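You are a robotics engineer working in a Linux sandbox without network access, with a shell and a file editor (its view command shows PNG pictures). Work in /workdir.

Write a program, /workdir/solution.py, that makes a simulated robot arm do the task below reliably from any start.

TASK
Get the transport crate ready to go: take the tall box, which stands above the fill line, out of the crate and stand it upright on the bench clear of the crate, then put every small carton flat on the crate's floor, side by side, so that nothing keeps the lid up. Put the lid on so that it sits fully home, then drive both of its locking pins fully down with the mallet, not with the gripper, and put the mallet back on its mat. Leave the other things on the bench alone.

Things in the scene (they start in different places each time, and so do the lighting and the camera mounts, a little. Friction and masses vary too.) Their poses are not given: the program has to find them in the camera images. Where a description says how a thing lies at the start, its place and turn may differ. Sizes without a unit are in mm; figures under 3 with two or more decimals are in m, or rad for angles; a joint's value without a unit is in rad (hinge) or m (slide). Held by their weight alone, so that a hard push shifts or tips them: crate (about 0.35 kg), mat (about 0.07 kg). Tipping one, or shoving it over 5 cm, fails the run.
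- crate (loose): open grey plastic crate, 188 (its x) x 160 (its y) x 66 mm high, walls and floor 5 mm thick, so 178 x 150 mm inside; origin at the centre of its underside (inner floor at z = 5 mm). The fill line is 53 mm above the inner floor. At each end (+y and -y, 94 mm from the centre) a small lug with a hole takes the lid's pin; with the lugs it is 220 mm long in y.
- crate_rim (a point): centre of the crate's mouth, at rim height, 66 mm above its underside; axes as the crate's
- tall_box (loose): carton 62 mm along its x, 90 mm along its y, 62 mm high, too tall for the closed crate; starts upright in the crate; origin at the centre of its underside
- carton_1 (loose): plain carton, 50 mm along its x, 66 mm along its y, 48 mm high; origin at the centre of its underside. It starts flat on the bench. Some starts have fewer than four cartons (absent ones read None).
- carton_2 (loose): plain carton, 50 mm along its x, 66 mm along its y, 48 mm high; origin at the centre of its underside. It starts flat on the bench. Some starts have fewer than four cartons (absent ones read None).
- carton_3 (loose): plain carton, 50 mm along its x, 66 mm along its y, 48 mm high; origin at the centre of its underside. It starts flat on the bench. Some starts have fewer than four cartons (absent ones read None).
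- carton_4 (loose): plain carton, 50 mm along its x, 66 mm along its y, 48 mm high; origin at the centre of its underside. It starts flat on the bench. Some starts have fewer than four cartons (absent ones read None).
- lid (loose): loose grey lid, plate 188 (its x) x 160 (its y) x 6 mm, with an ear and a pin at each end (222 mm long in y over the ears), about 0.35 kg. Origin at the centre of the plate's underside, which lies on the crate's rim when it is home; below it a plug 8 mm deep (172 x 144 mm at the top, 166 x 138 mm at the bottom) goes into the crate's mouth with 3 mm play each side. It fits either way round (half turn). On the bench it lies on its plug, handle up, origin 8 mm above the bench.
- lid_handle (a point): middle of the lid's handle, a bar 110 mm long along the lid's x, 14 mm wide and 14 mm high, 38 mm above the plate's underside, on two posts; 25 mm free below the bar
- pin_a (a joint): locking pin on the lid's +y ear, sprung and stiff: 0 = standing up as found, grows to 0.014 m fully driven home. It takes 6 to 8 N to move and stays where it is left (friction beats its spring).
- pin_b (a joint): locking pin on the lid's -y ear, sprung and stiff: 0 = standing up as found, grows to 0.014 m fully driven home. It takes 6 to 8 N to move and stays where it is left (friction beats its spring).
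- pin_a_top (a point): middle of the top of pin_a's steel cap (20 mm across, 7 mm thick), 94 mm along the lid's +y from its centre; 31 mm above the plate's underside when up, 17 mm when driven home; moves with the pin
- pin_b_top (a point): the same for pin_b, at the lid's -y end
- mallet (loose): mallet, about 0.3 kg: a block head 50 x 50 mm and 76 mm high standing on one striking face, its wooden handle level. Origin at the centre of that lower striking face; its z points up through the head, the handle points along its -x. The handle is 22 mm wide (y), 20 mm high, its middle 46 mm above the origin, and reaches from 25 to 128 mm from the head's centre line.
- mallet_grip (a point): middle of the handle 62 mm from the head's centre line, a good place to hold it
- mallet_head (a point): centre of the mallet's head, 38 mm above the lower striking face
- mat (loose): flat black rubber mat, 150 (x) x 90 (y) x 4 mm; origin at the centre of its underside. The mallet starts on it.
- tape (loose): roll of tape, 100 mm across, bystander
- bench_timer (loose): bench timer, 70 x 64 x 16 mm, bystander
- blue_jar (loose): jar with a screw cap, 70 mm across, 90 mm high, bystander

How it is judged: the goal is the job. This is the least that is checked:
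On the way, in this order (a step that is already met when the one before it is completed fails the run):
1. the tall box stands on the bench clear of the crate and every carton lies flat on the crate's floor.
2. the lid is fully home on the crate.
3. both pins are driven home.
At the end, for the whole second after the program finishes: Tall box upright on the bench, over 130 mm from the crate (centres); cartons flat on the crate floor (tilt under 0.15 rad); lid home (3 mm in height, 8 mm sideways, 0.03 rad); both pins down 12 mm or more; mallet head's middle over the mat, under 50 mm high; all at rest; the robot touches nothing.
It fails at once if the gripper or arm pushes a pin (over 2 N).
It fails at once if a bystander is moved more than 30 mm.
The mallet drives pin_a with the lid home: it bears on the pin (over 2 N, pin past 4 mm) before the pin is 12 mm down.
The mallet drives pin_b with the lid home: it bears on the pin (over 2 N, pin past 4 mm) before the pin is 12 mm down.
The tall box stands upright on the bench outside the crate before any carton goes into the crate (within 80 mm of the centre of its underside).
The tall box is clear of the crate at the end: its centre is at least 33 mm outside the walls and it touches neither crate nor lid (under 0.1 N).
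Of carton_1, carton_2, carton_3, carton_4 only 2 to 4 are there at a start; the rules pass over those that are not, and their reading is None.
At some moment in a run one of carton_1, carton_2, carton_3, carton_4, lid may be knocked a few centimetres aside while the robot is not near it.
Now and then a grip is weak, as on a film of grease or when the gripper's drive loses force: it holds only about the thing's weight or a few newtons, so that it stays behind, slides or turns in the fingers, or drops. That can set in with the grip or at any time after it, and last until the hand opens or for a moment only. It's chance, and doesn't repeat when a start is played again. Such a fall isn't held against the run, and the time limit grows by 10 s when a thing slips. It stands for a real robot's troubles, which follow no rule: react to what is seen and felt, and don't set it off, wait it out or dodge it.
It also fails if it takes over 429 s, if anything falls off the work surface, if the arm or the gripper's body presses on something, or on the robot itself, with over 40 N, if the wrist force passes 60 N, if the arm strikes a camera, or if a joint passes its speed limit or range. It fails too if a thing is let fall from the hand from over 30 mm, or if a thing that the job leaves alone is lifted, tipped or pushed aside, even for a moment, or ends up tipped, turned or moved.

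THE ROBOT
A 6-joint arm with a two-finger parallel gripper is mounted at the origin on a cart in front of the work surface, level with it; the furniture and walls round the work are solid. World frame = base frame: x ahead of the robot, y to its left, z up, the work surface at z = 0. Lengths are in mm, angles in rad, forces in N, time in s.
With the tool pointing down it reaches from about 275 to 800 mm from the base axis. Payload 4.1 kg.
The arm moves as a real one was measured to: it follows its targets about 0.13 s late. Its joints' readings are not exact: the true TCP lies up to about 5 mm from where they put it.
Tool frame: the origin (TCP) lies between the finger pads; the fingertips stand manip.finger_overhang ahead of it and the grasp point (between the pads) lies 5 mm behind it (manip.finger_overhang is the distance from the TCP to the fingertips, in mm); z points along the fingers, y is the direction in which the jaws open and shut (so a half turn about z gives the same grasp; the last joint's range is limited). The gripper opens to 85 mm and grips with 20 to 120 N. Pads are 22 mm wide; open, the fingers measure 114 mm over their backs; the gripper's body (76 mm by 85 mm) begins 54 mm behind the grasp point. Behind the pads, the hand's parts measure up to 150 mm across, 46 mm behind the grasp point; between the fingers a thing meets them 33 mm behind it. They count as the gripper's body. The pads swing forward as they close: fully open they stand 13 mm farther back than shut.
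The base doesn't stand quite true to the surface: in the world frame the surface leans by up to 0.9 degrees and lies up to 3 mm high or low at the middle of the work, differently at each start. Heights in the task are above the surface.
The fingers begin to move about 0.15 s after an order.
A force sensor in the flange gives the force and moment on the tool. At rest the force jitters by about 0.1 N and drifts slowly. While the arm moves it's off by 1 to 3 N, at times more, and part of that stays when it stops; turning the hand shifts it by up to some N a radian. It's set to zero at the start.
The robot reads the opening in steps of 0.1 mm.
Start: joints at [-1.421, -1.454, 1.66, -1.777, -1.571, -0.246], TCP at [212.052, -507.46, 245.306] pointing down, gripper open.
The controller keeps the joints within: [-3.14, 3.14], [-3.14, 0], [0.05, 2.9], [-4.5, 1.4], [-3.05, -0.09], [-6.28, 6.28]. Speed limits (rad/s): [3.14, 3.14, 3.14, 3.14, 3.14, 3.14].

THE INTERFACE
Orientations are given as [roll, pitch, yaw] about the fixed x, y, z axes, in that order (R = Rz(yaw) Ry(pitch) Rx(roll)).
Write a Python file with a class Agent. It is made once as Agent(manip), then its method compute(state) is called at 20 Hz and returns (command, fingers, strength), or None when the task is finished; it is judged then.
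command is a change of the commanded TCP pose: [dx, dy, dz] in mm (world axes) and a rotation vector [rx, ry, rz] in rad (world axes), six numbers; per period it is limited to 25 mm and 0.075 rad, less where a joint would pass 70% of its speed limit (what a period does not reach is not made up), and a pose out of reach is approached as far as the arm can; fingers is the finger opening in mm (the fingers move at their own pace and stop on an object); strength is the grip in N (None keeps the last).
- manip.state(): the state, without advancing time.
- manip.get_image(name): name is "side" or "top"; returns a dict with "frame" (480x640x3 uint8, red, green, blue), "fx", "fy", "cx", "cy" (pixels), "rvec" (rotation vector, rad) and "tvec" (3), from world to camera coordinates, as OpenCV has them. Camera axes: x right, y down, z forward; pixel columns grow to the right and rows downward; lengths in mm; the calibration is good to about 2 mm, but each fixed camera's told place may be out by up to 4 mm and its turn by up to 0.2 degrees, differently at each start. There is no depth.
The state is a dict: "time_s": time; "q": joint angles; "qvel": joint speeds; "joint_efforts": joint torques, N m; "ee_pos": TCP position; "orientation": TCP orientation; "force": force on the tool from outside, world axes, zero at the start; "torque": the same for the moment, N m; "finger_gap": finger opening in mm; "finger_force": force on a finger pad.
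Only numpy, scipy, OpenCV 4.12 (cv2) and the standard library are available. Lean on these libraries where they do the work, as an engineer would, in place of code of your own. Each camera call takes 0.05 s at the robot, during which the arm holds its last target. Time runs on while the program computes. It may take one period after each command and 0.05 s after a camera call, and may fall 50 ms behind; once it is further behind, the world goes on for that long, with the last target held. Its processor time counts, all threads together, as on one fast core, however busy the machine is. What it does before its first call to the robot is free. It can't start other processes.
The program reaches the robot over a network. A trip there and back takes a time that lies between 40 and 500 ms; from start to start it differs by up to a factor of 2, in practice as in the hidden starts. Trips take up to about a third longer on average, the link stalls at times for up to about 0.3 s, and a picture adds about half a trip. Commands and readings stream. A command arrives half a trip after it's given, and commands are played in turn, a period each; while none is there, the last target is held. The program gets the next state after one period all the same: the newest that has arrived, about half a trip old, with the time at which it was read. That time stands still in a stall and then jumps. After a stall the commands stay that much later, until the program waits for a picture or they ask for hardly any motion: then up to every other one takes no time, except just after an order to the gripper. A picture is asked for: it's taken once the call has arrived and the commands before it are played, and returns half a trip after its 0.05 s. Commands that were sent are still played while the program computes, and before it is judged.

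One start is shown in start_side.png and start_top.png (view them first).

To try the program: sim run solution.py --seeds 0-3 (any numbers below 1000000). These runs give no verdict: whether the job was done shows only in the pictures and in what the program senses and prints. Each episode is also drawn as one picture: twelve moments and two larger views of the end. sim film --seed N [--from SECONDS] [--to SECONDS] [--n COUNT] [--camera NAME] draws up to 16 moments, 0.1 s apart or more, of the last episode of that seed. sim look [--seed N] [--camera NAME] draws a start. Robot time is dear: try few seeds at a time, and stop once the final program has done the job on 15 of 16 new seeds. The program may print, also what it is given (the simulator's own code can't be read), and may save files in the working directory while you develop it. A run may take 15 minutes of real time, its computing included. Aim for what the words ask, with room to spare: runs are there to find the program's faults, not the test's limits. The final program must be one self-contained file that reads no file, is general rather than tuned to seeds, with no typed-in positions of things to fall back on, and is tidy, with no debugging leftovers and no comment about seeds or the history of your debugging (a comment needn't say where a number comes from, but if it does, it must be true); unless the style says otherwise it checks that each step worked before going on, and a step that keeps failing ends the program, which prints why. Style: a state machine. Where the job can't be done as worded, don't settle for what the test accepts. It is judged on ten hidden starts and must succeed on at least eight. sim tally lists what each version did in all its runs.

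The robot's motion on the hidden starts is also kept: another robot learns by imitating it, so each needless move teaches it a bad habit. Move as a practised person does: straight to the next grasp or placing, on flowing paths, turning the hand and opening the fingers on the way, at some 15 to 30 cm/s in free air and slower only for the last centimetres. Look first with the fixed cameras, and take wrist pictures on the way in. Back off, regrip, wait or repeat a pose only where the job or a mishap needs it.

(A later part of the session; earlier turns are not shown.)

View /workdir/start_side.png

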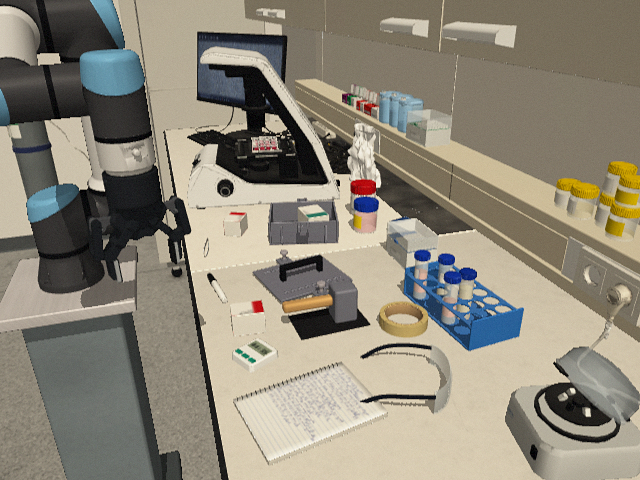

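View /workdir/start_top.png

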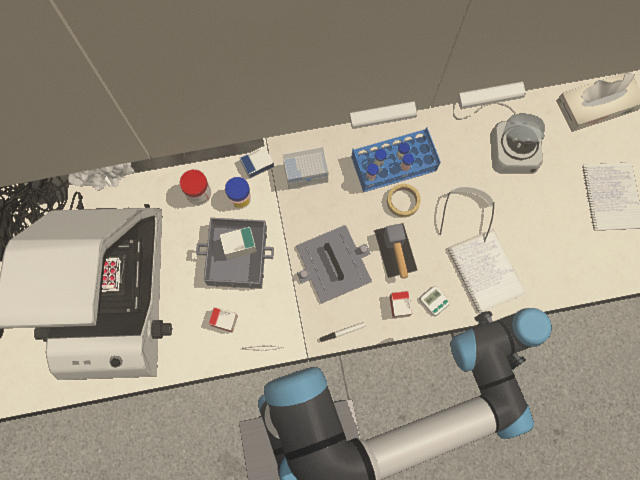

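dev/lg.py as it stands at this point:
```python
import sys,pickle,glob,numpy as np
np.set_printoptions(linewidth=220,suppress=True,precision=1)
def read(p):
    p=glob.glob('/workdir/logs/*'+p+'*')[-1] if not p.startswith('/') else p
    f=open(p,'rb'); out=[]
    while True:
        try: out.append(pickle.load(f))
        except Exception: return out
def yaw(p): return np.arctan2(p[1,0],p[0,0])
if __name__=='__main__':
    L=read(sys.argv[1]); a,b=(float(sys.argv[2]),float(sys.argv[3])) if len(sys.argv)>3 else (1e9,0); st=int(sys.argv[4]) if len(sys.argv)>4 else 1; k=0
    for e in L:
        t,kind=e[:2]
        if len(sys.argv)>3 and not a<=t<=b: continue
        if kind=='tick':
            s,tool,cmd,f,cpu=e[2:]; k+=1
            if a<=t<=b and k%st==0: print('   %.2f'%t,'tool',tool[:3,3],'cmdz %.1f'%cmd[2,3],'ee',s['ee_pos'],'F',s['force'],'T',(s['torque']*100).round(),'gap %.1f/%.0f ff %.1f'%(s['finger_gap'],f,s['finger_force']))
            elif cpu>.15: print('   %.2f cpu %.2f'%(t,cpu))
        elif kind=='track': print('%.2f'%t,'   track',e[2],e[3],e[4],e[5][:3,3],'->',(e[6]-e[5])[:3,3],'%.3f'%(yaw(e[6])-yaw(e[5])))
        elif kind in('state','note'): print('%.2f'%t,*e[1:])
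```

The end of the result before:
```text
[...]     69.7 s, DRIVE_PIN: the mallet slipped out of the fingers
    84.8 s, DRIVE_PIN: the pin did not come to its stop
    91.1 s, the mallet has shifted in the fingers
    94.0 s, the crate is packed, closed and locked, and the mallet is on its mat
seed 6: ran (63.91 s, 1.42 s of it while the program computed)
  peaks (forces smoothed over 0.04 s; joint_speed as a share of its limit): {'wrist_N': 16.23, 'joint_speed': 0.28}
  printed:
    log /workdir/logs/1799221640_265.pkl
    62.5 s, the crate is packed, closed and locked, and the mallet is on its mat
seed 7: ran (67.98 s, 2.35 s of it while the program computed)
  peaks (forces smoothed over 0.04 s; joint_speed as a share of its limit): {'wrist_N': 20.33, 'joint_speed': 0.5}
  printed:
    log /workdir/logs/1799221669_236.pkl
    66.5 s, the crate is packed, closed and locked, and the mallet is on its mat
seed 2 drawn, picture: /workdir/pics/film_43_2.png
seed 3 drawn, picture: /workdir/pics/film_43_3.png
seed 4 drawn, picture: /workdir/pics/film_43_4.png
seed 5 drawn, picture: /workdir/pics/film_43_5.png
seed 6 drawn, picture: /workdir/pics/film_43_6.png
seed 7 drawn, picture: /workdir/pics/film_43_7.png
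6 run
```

```bash
cd /workdir/dev; echo S3; python3 lg.py 491_550 25 48 1000 | grep -v cpu;  python3 lg.py 491_550 44.4 48 2 | cut -c1-150 | grep tool; echo S2; python3 lg.py 491_372 57 66 3 | cut -c1-150; echo S5;  python3 lg.py 491_74 48 95 1000| grep -v 'cpu\|carton'; echo S4; python3 lg.py 491_64 | grep -B3 note;  python3 lg.py 491_74 23 24 1000
```

View /workdir/pics/film_43_3.png

```text
S3
27.72    track lid ['side'] ok 0.65/83 0.66/83 0.45/82 [559.6 133.3   8. ] -> [1.5 0.2 0. ] 0.028
27.72 note something has moved by the lid
27.72 state choose lid
27.72 state approach lid
29.09    track lid ['side'] ok 0.67/93 0.65/92 0.24/86 [560.8 133.6   8. ] -> [-0.1 -0.5  0. ] 0.006
29.09 state grasp lid
30.67    track crate ['top'] ok 0.90/119 [ 600.2 -254.9   -0. ] -> [0. 0. 0.] 0.000
30.67    track tall box ['top'] ok 0.94/51 [680.4 -78.2   0. ] -> [0. 0. 0.] 0.000
30.67    track mat ['top'] ok 0.95/44 [ 481.4 -416.9    0. ] -> [0. 0. 0.] 0.000
30.67    track mallet ['top'] ok 0.88/40 [ 520.7 -416.5    4. ] -> [0. 0. 0.] 0.000
30.67    track carton ['top'] ok 0.95/71 [ 634.3 -254.9    5. ] -> [0. 0. 0.] 0.000
30.67    track carton ['top', 'side'] ok 0.91/213 0.92/206 [ 565.2 -256.2    5. ] -> [-1.4  1.5  0. ] -0.008
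30.67 state carry lid
33.52    track INHAND lid [] 0.69/69 0.71/68 [ 600.2 -254.9   91. ] -> [-0.   0.  -2.1] 0.000
33.52 state set_down lid
34.38 state choose lid
34.38 state approach mallet
36.62    track mallet ['side'] ok 0.63/29 0.58/33 0.59/30 [ 520.7 -416.4    4. ] -> [0. 0. 0.] 0.000
36.62    track lid ['side'] ok 0.83/39 [ 600.3 -254.9   66. ] -> [-4.3 10.3  0. ] 0.005
36.62 note something has moved by the mallet
36.62 state choose mallet
36.62 state approach lid
38.67    track lid ['side'] ok 0.76/59 [ 596.  -244.6   66. ] -> [-0.5  1.2  0. ] -0.001
38.67 state grasp lid
40.13    track crate ['top'] ok 0.59/10 [ 600.1 -254.8   -0. ] -> [0. 0. 0.] 0.000
40.13    track tall box ['top'] ok 0.94/51 [680.3 -78.1   0. ] -> [0. 0. 0.] 0.000
40.13    track mat ['top'] ok 0.88/15 [ 481.3 -416.8    0. ] -> [0. 0. 0.] 0.000
40.13    track mallet ['top'] ok 0.70/9 [ 520.7 -416.3    4. ] -> [0. 0. 0.] 0.000
40.13    track carton ['top'] ok 0.00/0 [ 634.3 -254.7    5. ] -> [0. 0. 0.] 0.000
40.13    track carton ['top'] ok 0.00/0 [ 563.8 -254.6    5. ] -> [0. 0. 0.] 0.000
40.13 state carry lid
41.41    track INHAND lid [] 0.73/69 0.72/69 [ 600.2 -254.9   91. ] -> [-0.   0.  -0.3] 0.000
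41.41 state set_down lid
42.24 state choose lid
42.24 state approach mallet
44.48    track mallet ['side'] ok 0.64/29 0.60/33 0.60/30 [ 520.7 -416.3    4. ] -> [0. 0. 0.] 0.000
44.48    track lid ['side'] ok 0.71/39 0.68/45 0.33/44 [ 600.1 -254.8   66. ] -> [ 4.9 13.1  0. ] 0.022
44.48 note something has moved by the mallet
44.48 state choose mallet
44.48 state approach lid
46.67    track lid ['side'] ok 0.53/64 0.55/61 0.31/54 [ 605.  -241.7   66. ] -> [0. 0. 0.] 0.000
46.67 state grasp lid
   44.68 tool [ 460.8 -402.1   87.6] cmdz 85.7 ee [ 458.9 -402.9   85. ] F [-1.2  0.5 -0.1] T [3. 4. 1.] gap 44.0/36 ff 0.0
   44.79 tool [ 464.5 -398.    91.8] cmdz 89.9 ee [ 458.9 -402.9   85. ] F [-1.5  0.5  0.1] T [1. 2. 1.] gap 44.0/36 ff 0.0
   44.88 tool [ 473.3 -388.2  101.1] cmdz 99.3 ee [ 458.9 -402.9   85. ] F [-1.8  0.4  0.1] T [2. 3. 0.] gap 44.0/36 ff 0.0
   44.99 tool [ 487.1 -372.9  114.1] cmdz 112.4 ee [ 458.9 -402.9   85. ] F [-1.5  0.6  0. ] T [2. 2. 0.] gap 44.0/36 ff 0.0
   45.08 tool [ 503.5 -354.7  127.5] cmdz 126.0 ee [ 459.  -402.8   85.1] F [-1.4  0.3  0. ] T [ 1.  2. -1.] gap 44.0/36 ff 0.0
   45.19 tool [ 520.1 -336.1  139. ] cmdz 137.6 ee [ 459.7 -401.9   85.9] F [-1.5  0.1 -0.8] T [-5.  7. -1.] gap 37.1/36 ff 0.0
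   45.29 tool [ 536.8 -317.6  145.8] cmdz 144.6 ee [ 463.2 -397.9   89.9] F [-2.3 -1.  -0.5] T [-8. 12. -2.] gap 36.0/36 ff 0.0
   45.38 tool [ 553.5 -299.1  147.9] cmdz 146.8 ee [ 470.5 -389.9   97.5] F [-1.7 -0.9 -0.4] T [-8. 13.  0.] gap 36.0/36 ff 0.0
   45.49 tool [ 570.2 -280.5  147.9] cmdz 147.1 ee [ 484.1 -374.9  110.5] F [-2.7  0.3  1. ] T [-5.  9. -0.] gap 36.0/36 ff 0.0
   45.58 tool [ 585.6 -263.4  147.9] cmdz 147.3 ee [ 498.3 -359.2  122.7] F [-3.4 -0.4  0.5] T [-3.  5. -1.] gap 36.0/36 ff 0.0
   45.69 tool [ 597.  -250.6  147.9] cmdz 147.4 ee [ 516.1 -339.4  135.3] F [-1.8 -0.8  1.4] T [-0.  3. -1.] gap 36.0/36 ff 0.0
   45.78 tool [ 603.2 -243.8  145.5] cmdz 145.1 ee [ 531.2 -322.5  142.4] F [-1.7 -0.4 -0. ] T [-1.  3.  0.] gap 36.0/36 ff 0.0
   45.88 tool [ 605.  -241.8  140.2] cmdz 139.8 ee [ 547.8 -303.9  145.9] F [-3.  -1.2  1.7] T [-0.  4. -2.] gap 36.0/36 ff 0.0
   45.99 tool [ 605.1 -241.7  139.9] cmdz 139.5 ee [ 565.7 -284.   146.9] F [-2.5  0.6  0.7] T [4. 3. 1.] gap 36.0/36 ff 0.0
   46.67 tool [ 605.  -241.7  139.9] cmdz 139.5 ee [ 580.9 -267.   147.2] F [-3.5  2.3 -1.3] T [ 7. -2. -1.] gap 36.0/36 ff 0.0
   46.88 tool [ 605.  -241.7  138.4] cmdz 137.9 ee [ 603.2 -242.1  139.5] F [-2.3 -0.   0.2] T [ 0.  4. -0.] gap 36.0/36 ff 0.0
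   46.96 tool [ 605.  -241.7  133.3] cmdz 132.8 ee [ 603.2 -242.1  139.5] F [-1.9 -0.   0.1] T [-0.  5. -0.] gap 36.0/36 ff 0.0
   47.08 tool [ 605.  -241.7  124.7] cmdz 124.2 ee [ 603.2 -242.1  139.5] F [-2.1 -0.3  0. ] T [1. 2. 0.] gap 36.0/36 ff 0.0
   47.17 tool [ 605.  -241.7  114.6] cmdz 114.1 ee [ 603.2 -242.1  139.5] F [-1.8 -0.  -0. ] T [ 0.  4. -0.] gap 36.0/36 ff 0.0
   47.27 tool [ 605.  -241.7  106. ] cmdz 105.5 ee [ 603.2 -242.1  139.3] F [-1.8  0.   0.1] T [ 1.  3. -1.] gap 36.0/36 ff 0.0
   47.37 tool [ 605.  -241.7  100.9] cmdz 100.4 ee [ 603.2 -242.1  138. ] F [-2.3  0.3  0.5] T [-1.  5.  0.] gap 36.0/36 ff 0.0
S2
   57.12 tool [587.6  -2.5 188.9] cmdz 192.0 ee [558.2 -92.  193. ] F [-2.3  2.2 -3.3] T [-15.   6.   1.] gap 20.9/0 ff 64.7
   57.27 tool [588.5   0.1 183.3] cmdz 186.4 ee [569.8 -56.5 193.4] F [-2.6  2.2 -3.6] T [-11.   4.   1.] gap 20.9/0 ff 64.7
57.93    track INHAND mallet [] 0.71/11 0.73/11 0.73/11 0.70/11 0.52/7 [606.6  59.4 138.3] -> [ 0.  -0.   1.5] 0.000
57.93    track lid ['side'] ok 0.81/54 [625.8 151.5  66. ] -> [0. 0. 0.] 0.000
   57.93 tool [588.5   0.1 182.3] cmdz 185.4 ee [579.7 -25.6 193.8] F [-2.   3.7 -3.4] T [ 1. -1.  1.] gap 20.9/0 ff 64.7
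   58.17 tool [588.5   0.1 172.7] cmdz 175.8 ee [587.1  -2.7 186.1] F [-2.6  2.9 -2.8] T [-16.   1.   3.] gap 20.8/0 ff 65.5
   58.32 tool [588.5   0.1 158.7] cmdz 161.9 ee [587.1  -2.7 186.1] F [-3.   2.8 -2.9] T [-18.   1.   3.] gap 20.8/0 ff 65.5
   58.48 tool [588.5   0.1 149.9] cmdz 153.1 ee [587.2  -2.7 184.3] F [-2.9  2.4 -2.1] T [-17.  -1.   2.] gap 20.8/0 ff 65.5
   58.62 tool [588.5   0.1 146.1] cmdz 149.3 ee [587.2  -2.6 174.8] F [-2.8  3.1 -2.5] T [-16.   1.   3.] gap 20.8/0 ff 65.5
   58.77 tool [588.5   0.1 143.1] cmdz 146.3 ee [587.2  -2.5 162.4] F [-3.9  3.4 -3.1] T [-17.   1.   3.] gap 20.8/0 ff 65.5
   58.92 tool [588.5   0.1 140.1] cmdz 143.3 ee [587.4  -2.4 153.8] F [-4.6  3.2  2.8] T [22. 27. 11.] gap 20.8/0 ff 66.2
   59.07 tool [588.5   0.1 137.1] cmdz 140.3 ee [587.5  -2.4 149.9] F [-4.1  2.9  3.8] T [19. 25.  9.] gap 20.8/0 ff 66.3
   59.23 tool [588.5   0.1 134.1] cmdz 137.3 ee [587.6  -2.3 146.7] F [-4.3  2.5  4. ] T [22. 25. 10.] gap 20.8/0 ff 66.3
   59.38 tool [588.5   0.1 131.1] cmdz 134.3 ee [587.7  -2.3 143.7] F [-4.3  2.4  4.4] T [23. 23.  9.] gap 20.8/0 ff 66.3
   59.52 tool [588.5   0.1 128.1] cmdz 131.3 ee [587.7  -2.3 140.8] F [-4.7  2.4  5.2] T [23. 27. 10.] gap 20.8/0 ff 66.4
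59.58 note DRIVE_PIN: the pin did not come to its stop
59.58 state recover mallet
   59.67 tool [588.5   0.1 129.5] cmdz 132.6 ee [588.2  -2.3 138.7] F [-5.   1.7 17.7] T [90. 36. 17.] gap 20.8/0 ff 68.2
   59.83 tool [588.5   0.1 137.5] cmdz 140.6 ee [588.4  -2.6 136. ] F [-4.9 -1.4 18. ] T [ 4. 11.  5.] gap 20.8/0 ff 68.4
   59.98 tool [588.5   0.1 152.8] cmdz 156.0 ee [588.5  -2.7 133.5] F [-4.1 -1.9 17. ] T [-38.   6.   1.] gap 20.8/0 ff 68.6
   60.12 tool [588.5   0.1 169.5] cmdz 172.6 ee [588.3  -2.5 134.2] F [-1.2  2.4  7.2] T [ 33. -79. -11.] gap 20.8/0 ff 67.2
   60.27 tool [588.5   0.1 180.2] cmdz 183.4 ee [587.3  -2.3 139.9] F [-3.3  2.7 -4.1] T [-18.   3.   2.] gap 20.8/0 ff 65.8
   60.42 tool [588.5   0.1 183.3] cmdz 186.4 ee [587.3  -2.4 154.2] F [-2.6  3.  -2.5] T [-17.   3.   2.] gap 20.8/0 ff 65.8
60.52 state drive_pin mallet
   60.52 cpu 0.30
   60.65 tool [588.5   0.1 183.3] cmdz 186.4 ee [587.3  -2.6 176.9] F [-2.   3.5 -2.6] T [-15.   3.   1.] gap 20.8/0 ff 65.8
61.23    track INHAND mallet [] 0.67/11 0.76/10 [606.7  59.4 138.3] -> [ 0.  -0.  -0.2] 0.000
61.23    track lid ['side'] ok 0.79/54 [625.8 151.5  66. ] -> [0. 0. 0.] 0.000
   61.28 tool [588.5   0.1 180.1] cmdz 183.3 ee [587.1  -2.7 186.1] F [-3.   2.9 -3.5] T [-17.   2.   2.] gap 20.8/0 ff 65.8
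   61.43 tool [588.5   0.1 167.5] cmdz 170.6 ee [587.1  -2.7 186.1] F [-2.8  3.  -3.7] T [-17.   3.   2.] gap 20.8/0 ff 65.8
   61.58 tool [588.5   0.1 155.2] cmdz 158.4 ee [587.1  -2.7 186.1] F [-2.8  2.8 -3.3] T [-16.   2.   1.] gap 20.8/0 ff 65.8
   61.73 tool [588.5   0.1 148.2] cmdz 151.3 ee [587.2  -2.7 182.4] F [-3.   3.1 -2.5] T [-15.   3.   1.] gap 20.8/0 ff 65.8
   61.88 tool [588.5   0.1 145.1] cmdz 148.3 ee [587.3  -2.6 170.9] F [-2.7  3.3 -2. ] T [-17.   3.   3.] gap 20.8/0 ff 65.8
   62.03 tool [588.5   0.1 142.1] cmdz 145.3 ee [587.2  -2.5 159. ] F [-2.9  2.8 -3.7] T [-18.   2.   3.] gap 20.8/0 ff 65.8
   62.18 tool [588.5   0.1 139.1] cmdz 142.3 ee [587.3  -2.4 151.8] F [-2.8  2.8 -3.3] T [-17.   2.   3.] gap 20.8/0 ff 65.8
   62.33 tool [588.5   0.1 136.1] cmdz 139.3 ee [587.3  -2.4 148.2] F [-2.7  3.  -3. ] T [-17.   2.   3.] gap 20.8/0 ff 65.8
   62.48 tool [588.5   0.1 133.1] cmdz 136.3 ee [587.3  -2.3 145.1] F [-2.9  2.9 -2.9] T [-18.   0.   3.] gap 20.8/0 ff 65.8
   62.63 tool [588.5   0.1 130.1] cmdz 133.3 ee [587.4  -2.3 142.1] F [-3.1  3.1 -2.8] T [-17.   2.   1.] gap 20.8/0 ff 65.8
   62.78 tool [588.5   0.1 127.5] cmdz 130.6 ee [587.4  -2.3 139.1] F [-2.8  3.  -3.2] T [-18.   1.   3.] gap 20.8/0 ff 65.8
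   62.93 tool [588.5   0.1 126.4] cmdz 129.6 ee [587.4  -2.2 136.1] F [-2.8  3.3 -2.7] T [-18.   1.   4.] gap 20.8/0 ff 65.8
63.08 state drive_pin mallet
   63.08 tool [588.5   0.1 126.2] cmdz 129.4 ee [587.9  -2.4 133.9] F [-5.7  1.3 12.5] T [21. 57. 16.] gap 20.8/0 ff 67.9
   63.23 tool [588.5   0.1 133.9] cmdz 137.1 ee [588.4  -2.7 132.4] F [-7.7 -2.4 22.2] T [-29.  96.  21.] gap 20.8/0 ff 69.3
   63.38 tool [588.5   0.1 158.5] cmdz 161.6 ee [588.6  -2.8 131.6] F [-6.6 -3.  22.6] T [-60.  82.  16.] gap 20.8/0 ff 69.6
   63.53 tool [589.1   2.7 189.7] cmdz 192.9 ee [588.5  -2.9 131.7] F [-5.4 -1.7 19.6] T [-28.  61.  12.] gap 20.8/0 ff 69.3
   63.68 tool [592.4  18.7 218.2] cmdz 221.5 ee [587.3  -2.3 137.1] F [-2.3  2.8 -4.8] T [-17.   6.   3.] gap 20.8/0 ff 66.0
   63.83 tool [598.9  49.9 231.5] cmdz 235.2 ee [587.3  -2.4 159.1] F [-3.4  3.3 -4.1] T [-21.   2.   2.] gap 20.8/0 ff 66.0
   63.98 tool [606.4  86.1 232.5] cmdz 236.7 ee [587.9   0.2 189.4] F [-3.1  2.9 -3.1] T [-32.   6.   3.] gap 20.8/0 ff 66.0
   64.13 tool [613.9 122.3 232.5] cmdz 237.2 ee [591.   14.7 217.6] F [-3.5  2.1 -1.8] T [-35.   7.   2.] gap 20.8/0 ff 66.0
   64.28 tool [621.  156.5 232.5] cmdz 237.7 ee [596.7  41.7 232.4] F [-1.9  2.9 -2.3] T [-23.   3.   2.] gap 20.8/0 ff 66.0
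   64.43 tool [625.5 178.1 232.2] cmdz 237.7 ee [604.3  78.8 236.2] F [-2.8  2.9 -1.7] T [-18.   2.   2.] gap 20.8/0 ff 66.0
   64.58 tool [626.8 184.1 224.8] cmdz 230.4 ee [611.9 114.8 236.8] F [-3.2  3.5 -2.6] T [-15.   1.   1.] gap 20.8/0 ff 66.0
   64.73 tool [626.8 184.2 224.5] cmdz 230.1 ee [618.9 148.6 237.3] F [-2.9  4.2 -2.5] T [-1. -1.  2.] gap 20.8/0 ff 66.0
65.28    track INHAND mallet [] 0.80/10 0.80/10 [645.  243.4 179.6] -> [ 0.   0.  -1.2] 0.000
65.28    track lid ['side'] ok 0.73/69 0.72/64 0.42/66 [625.8 151.4  66. ] -> [-1.5 -2.1  0. ] -0.004
   65.28 cpu 0.32
   65.50 tool [626.8 184.1 218.2] cmdz 223.7 ee [625.4 180.5 229.7] F [-2.7  2.7 -3.4] T [-17.   2.   2.] gap 20.8/0 ff 66.0
   65.65 tool [626.8 184.1 202.3] cmdz 207.8 ee [625.4 180.5 229.7] F [-2.9  3.  -2.8] T [-16.   3.   3.] gap 20.8/0 ff 66.0
   65.80 tool [626.8 184.1 181.2] cmdz 186.7 ee [625.4 180.5 229.2] F [-3.   3.4 -2.4] T [-18.   3.   3.] gap 20.8/0 ff 66.0
   65.95 tool [626.8 184.1 164.8] cmdz 170.3 ee [625.6 180.5 223.4] F [-1.9  2.9 -2.2] T [-17.   0.   3.] gap 20.8/0 ff 66.0
S5
48.07    track INHAND lid [] 0.84/65 0.84/65 [ 591.9 -251.4   91. ] -> [ 0.  -0.   1.3] 0.000
48.07 state set_down lid
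48.92 state choose lid
48.92 state approach mallet
51.07    track mallet ['side'] ok 0.66/30 0.67/30 0.47/35 [ 586.3 -440.9    4. ] -> [0.7 5.5 0. ] 0.054
51.07    track lid ['side'] ok 0.88/19 [ 591.9 -251.4   66. ] -> [0.5 0.6 0. ] 0.001
51.07 note something has moved by the mallet
51.07 state choose mallet
51.07 state approach mallet
52.10    track mallet ['side'] ok 0.71/30 0.68/31 0.49/34 [ 587.  -435.4    4. ] -> [0.1 0.7 0. ] 0.009
52.10    track lid ['side'] ok 0.85/14 [ 592.5 -250.8   66. ] -> [0. 0. 0.] 0.000
52.10 state grasp mallet
53.55    track crate ['top'] ok 0.92/62 [ 592.  -251.4    0. ] -> [0. 0. 0.] 0.000
53.55    track tall box ['top'] ok 0.93/59 [663.8 -62.8   0. ] -> [0. 0. 0.] 0.000
53.55    track lid ['top'] ok 0.88/65 [ 592.6 -250.9   66. ] -> [-0.3 -0.3  0. ] -0.006
53.55    track mat ['top'] ok 0.67/4 [ 550.2 -442.6    0. ] -> [0. 0. 0.] 0.000
53.55 state drive_pin mallet
55.51    track INHAND mallet [] 0.69/28 0.73/28 0.73/28 0.73/30 0.40/31 [ 581.7 -344.6  140.3] -> [0. 0. 2.] 0.000
55.51    track lid ['side'] ok 0.71/37 0.72/43 0.35/43 [ 592.3 -251.2   66. ] -> [ 3.6 -6.6  0. ] 0.007
55.51 state carry mallet
57.31    track INHAND mallet [] 0.80/18 0.82/18 [ 586.5 -440.9   72.4] -> [-0.  -0.   2.2] 0.000
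57.31    track lid ['side'] ok 0.83/14 [ 595.9 -257.7   66. ] -> [0. 0. 0.] 0.000
57.31 state set_down mallet
58.66 state choose mallet
58.66 state approach lid
60.78    track lid ['side'] ok 0.80/52 [ 595.9 -257.7   66. ] -> [-0.   0.4  0. ] 0.002
60.78 state grasp lid
62.30    track crate ['top'] ok 0.91/50 [ 592.  -251.4    0. ] -> [0. 0. 0.] 0.000
62.30    track tall box ['top'] ok 0.93/59 [663.8 -62.8   0. ] -> [0. 0. 0.] 0.000
62.30    track mat ['top'] ok 0.83/14 [ 550.1 -442.5    0. ] -> [0. 0. 0.] 0.000
62.30    track mallet ['top', 'side'] ok 0.79/51 0.85/53 [ 586.5 -440.9    4. ] -> [-1.  -1.7  0. ] -0.047
62.30 state carry lid
63.40    track INHAND lid [] 0.83/65 0.83/65 [ 592.1 -251.4   90.9] -> [-0. -0. -0.] 0.000
63.40 state set_down lid
64.26 state choose lid
64.26 state approach mallet
66.41    track mallet ['side'] ok 0.68/31 0.71/31 0.44/38 [ 585.5 -442.6    4. ] -> [0. 0. 0.] 0.000
66.41    track lid ['side'] ok 0.85/19 [ 592.  -251.4   66. ] -> [1.7 5.6 0. ] -0.017
66.41 note something has moved by the mallet
66.41 state choose mallet
66.41 state approach mallet
67.13    track mallet ['side'] ok 0.67/31 0.70/31 0.44/38 [ 585.6 -442.6    4. ] -> [0. 0. 0.] 0.000
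67.13 state grasp mallet
68.58    track crate ['top'] ok 0.80/38 [ 592.  -251.4    0. ] -> [ 1.8 -3.6  0. ] -0.006
68.58    track tall box ['top'] ok 0.93/59 [663.8 -62.8   0. ] -> [0. 0. 0.] 0.000
68.58    track lid ['top'] ok 0.75/69 0.75/65 0.20/66 [ 593.7 -245.9   66. ] -> [-1.  -4.1  0. ] 0.003
68.58    track mat ['top'] ok 0.71/5 [ 550.2 -442.5    0. ] -> [0. 0. 0.] 0.000
68.58 state drive_pin mallet
69.67 note DRIVE_PIN: the mallet slipped out of the fingers
69.67 state recover mallet
70.81    track mallet ['top', 'side'] LOST 0.72/32 0.79/33 0.52/36 0.80/31 [ 585.5 -442.7    4. ] -> [0. 0. 0.] 0.000
70.81 state survey mallet
73.23    track crate ['top', 'side'] ok 0.90/89 [ 593.7 -255.     0. ] -> [-0.6  0.8  0. ] 0.004
73.23    track tall box ['top', 'side'] ok 0.93/135 [663.7 -62.8   0. ] -> [0. 0. 0.] 0.000
73.23    track lid ['top', 'side'] ok 0.77/128 [ 592.5 -250.    66. ] -> [0.  0.3 0. ] 0.001
73.23    track mat ['top', 'side'] ok 0.75/67 [ 550.  -442.6   -0. ] -> [-0.1  0.   0. ] -0.002
73.23    track mallet ['top', 'side'] ok 0.86/71 0.88/72 [ 585.4 -442.7    4. ] -> [-0.3 -0.5  0. ] -0.010
73.23 state choose mallet
73.23 state approach mallet
75.08    track mallet ['side'] ok 0.71/31 0.73/31 0.45/36 [ 585.1 -443.2    4. ] -> [0. 0. 0.] 0.000
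75.08    track lid ['side'] ok 0.84/22 [ 592.5 -249.8   66. ] -> [0. 0. 0.] 0.000
75.08 state grasp mallet
76.56    track crate ['top'] ok 0.89/33 [ 593.2 -254.3    0. ] -> [0. 0. 0.] 0.000
76.56    track tall box ['top'] ok 0.93/59 [663.7 -62.9   0. ] -> [0. 0. 0.] 0.000
76.56    track lid ['top'] ok 0.77/66 [ 592.5 -249.8   66. ] -> [0. 0. 0.] 0.000
76.56    track mat ['top'] ok 0.71/5 [ 549.9 -442.6   -0. ] -> [0. 0. 0.] 0.000
76.56 state drive_pin mallet
78.47    track INHAND mallet [] 0.79/29 0.77/29 [ 581.2 -343.1  141.6] -> [ 0. -0.  1.] 0.000
78.47    track lid ['side'] ok 0.72/47 0.71/46 0.42/42 [ 592.5 -249.8   66. ] -> [0. 0. 0.] 0.000
80.67 state drive_pin mallet
82.89    track INHAND mallet [] 0.76/38 0.82/36 [ 603.9 -156.5  140.5] -> [-0.  -0.   1.6] 0.000
82.89    track lid ['side'] ok 0.73/64 0.74/62 0.40/57 [ 592.6 -249.8   66. ] -> [0. 0. 0.] 0.000
84.83 note DRIVE_PIN: the pin did not come to its stop
84.83 state recover mallet
85.75 state drive_pin mallet
86.43    track INHAND mallet [] 0.74/38 0.81/36 [ 603.9 -156.5  140.4] -> [-0.  0.  1.] 0.000
86.43    track lid ['side'] ok 0.76/64 [ 592.5 -249.8   66. ] -> [0. 0. 0.] 0.000
88.47 state carry mallet
91.13    track INHAND mallet [] 0.69/18 0.80/17 [ 586.3 -441.    72.4] -> [0.  0.  2.7] 0.000
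91.13 note the mallet has shifted in the fingers
91.13 state set_down mallet
92.39 state choose mallet
92.39 state withdraw mallet
93.95    track tall box ['side'] ok 0.00/0 [663.7 -62.9   0. ] -> [0. 0. 0.] 0.000
93.95    track lid ['side'] ok 0.83/23 [ 592.5 -249.8   66. ] -> [-1.3 -2.1  0. ] 0.012
93.95    track mallet ['side'] ok 0.65/32 0.65/33 0.45/37 [ 586.3 -441.     4. ] -> [0. 0. 0.] 0.000
93.95 note the crate is packed, closed and locked, and the mallet is on its mat
S4
11.13 state approach carton
   11.13 cpu 0.16
13.49    track carton ['side'] ok 0.70/71 0.66/63 0.67/65 [452.   30.9   0. ] -> [0.6 3.5 0. ] -0.031
13.49 note something has moved by the carton
--
25.07    track carton ['top', 'side'] ok 0.90/177 0.91/165 [581.9 169.5   5. ] -> [-1.3 -3.3  0. ] 0.004
25.07 state carry carton
27.83    track INHAND carton [] 0.64/48 0.64/43 [513.3 184.   83. ] -> [ 0.  -0.   2.6] 0.000
27.83 note the carton has shifted in the fingers
--
61.41    track tall box ['side'] ok 0.90/54 [367.9 209.1   0. ] -> [0. 0. 0.] 0.000
61.41    track lid ['side'] ok 0.82/9 [547.5 175.6  66. ] -> [0. 0. 0.] 0.000
61.41    track mallet ['side'] ok 0.80/40 [ 486.2 -345.4    4. ] -> [-0.1 -0.2  0. ] -0.001
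61.41 note the crate is packed, closed and locked, and the mallet is on its mat
23.73    track INHAND carton [] 0.77/75 0.80/79 [ 622.5 -291.4   83. ] -> [ 0.  -0.  -5.6] 0.000
23.73 note the carton has shifted in the fingers
23.73    track carton ['side'] ok 0.83/61 [ 629.6 -218.5    5. ] -> [0. 0. 0.] 0.000
23.73 state set_down carton
```

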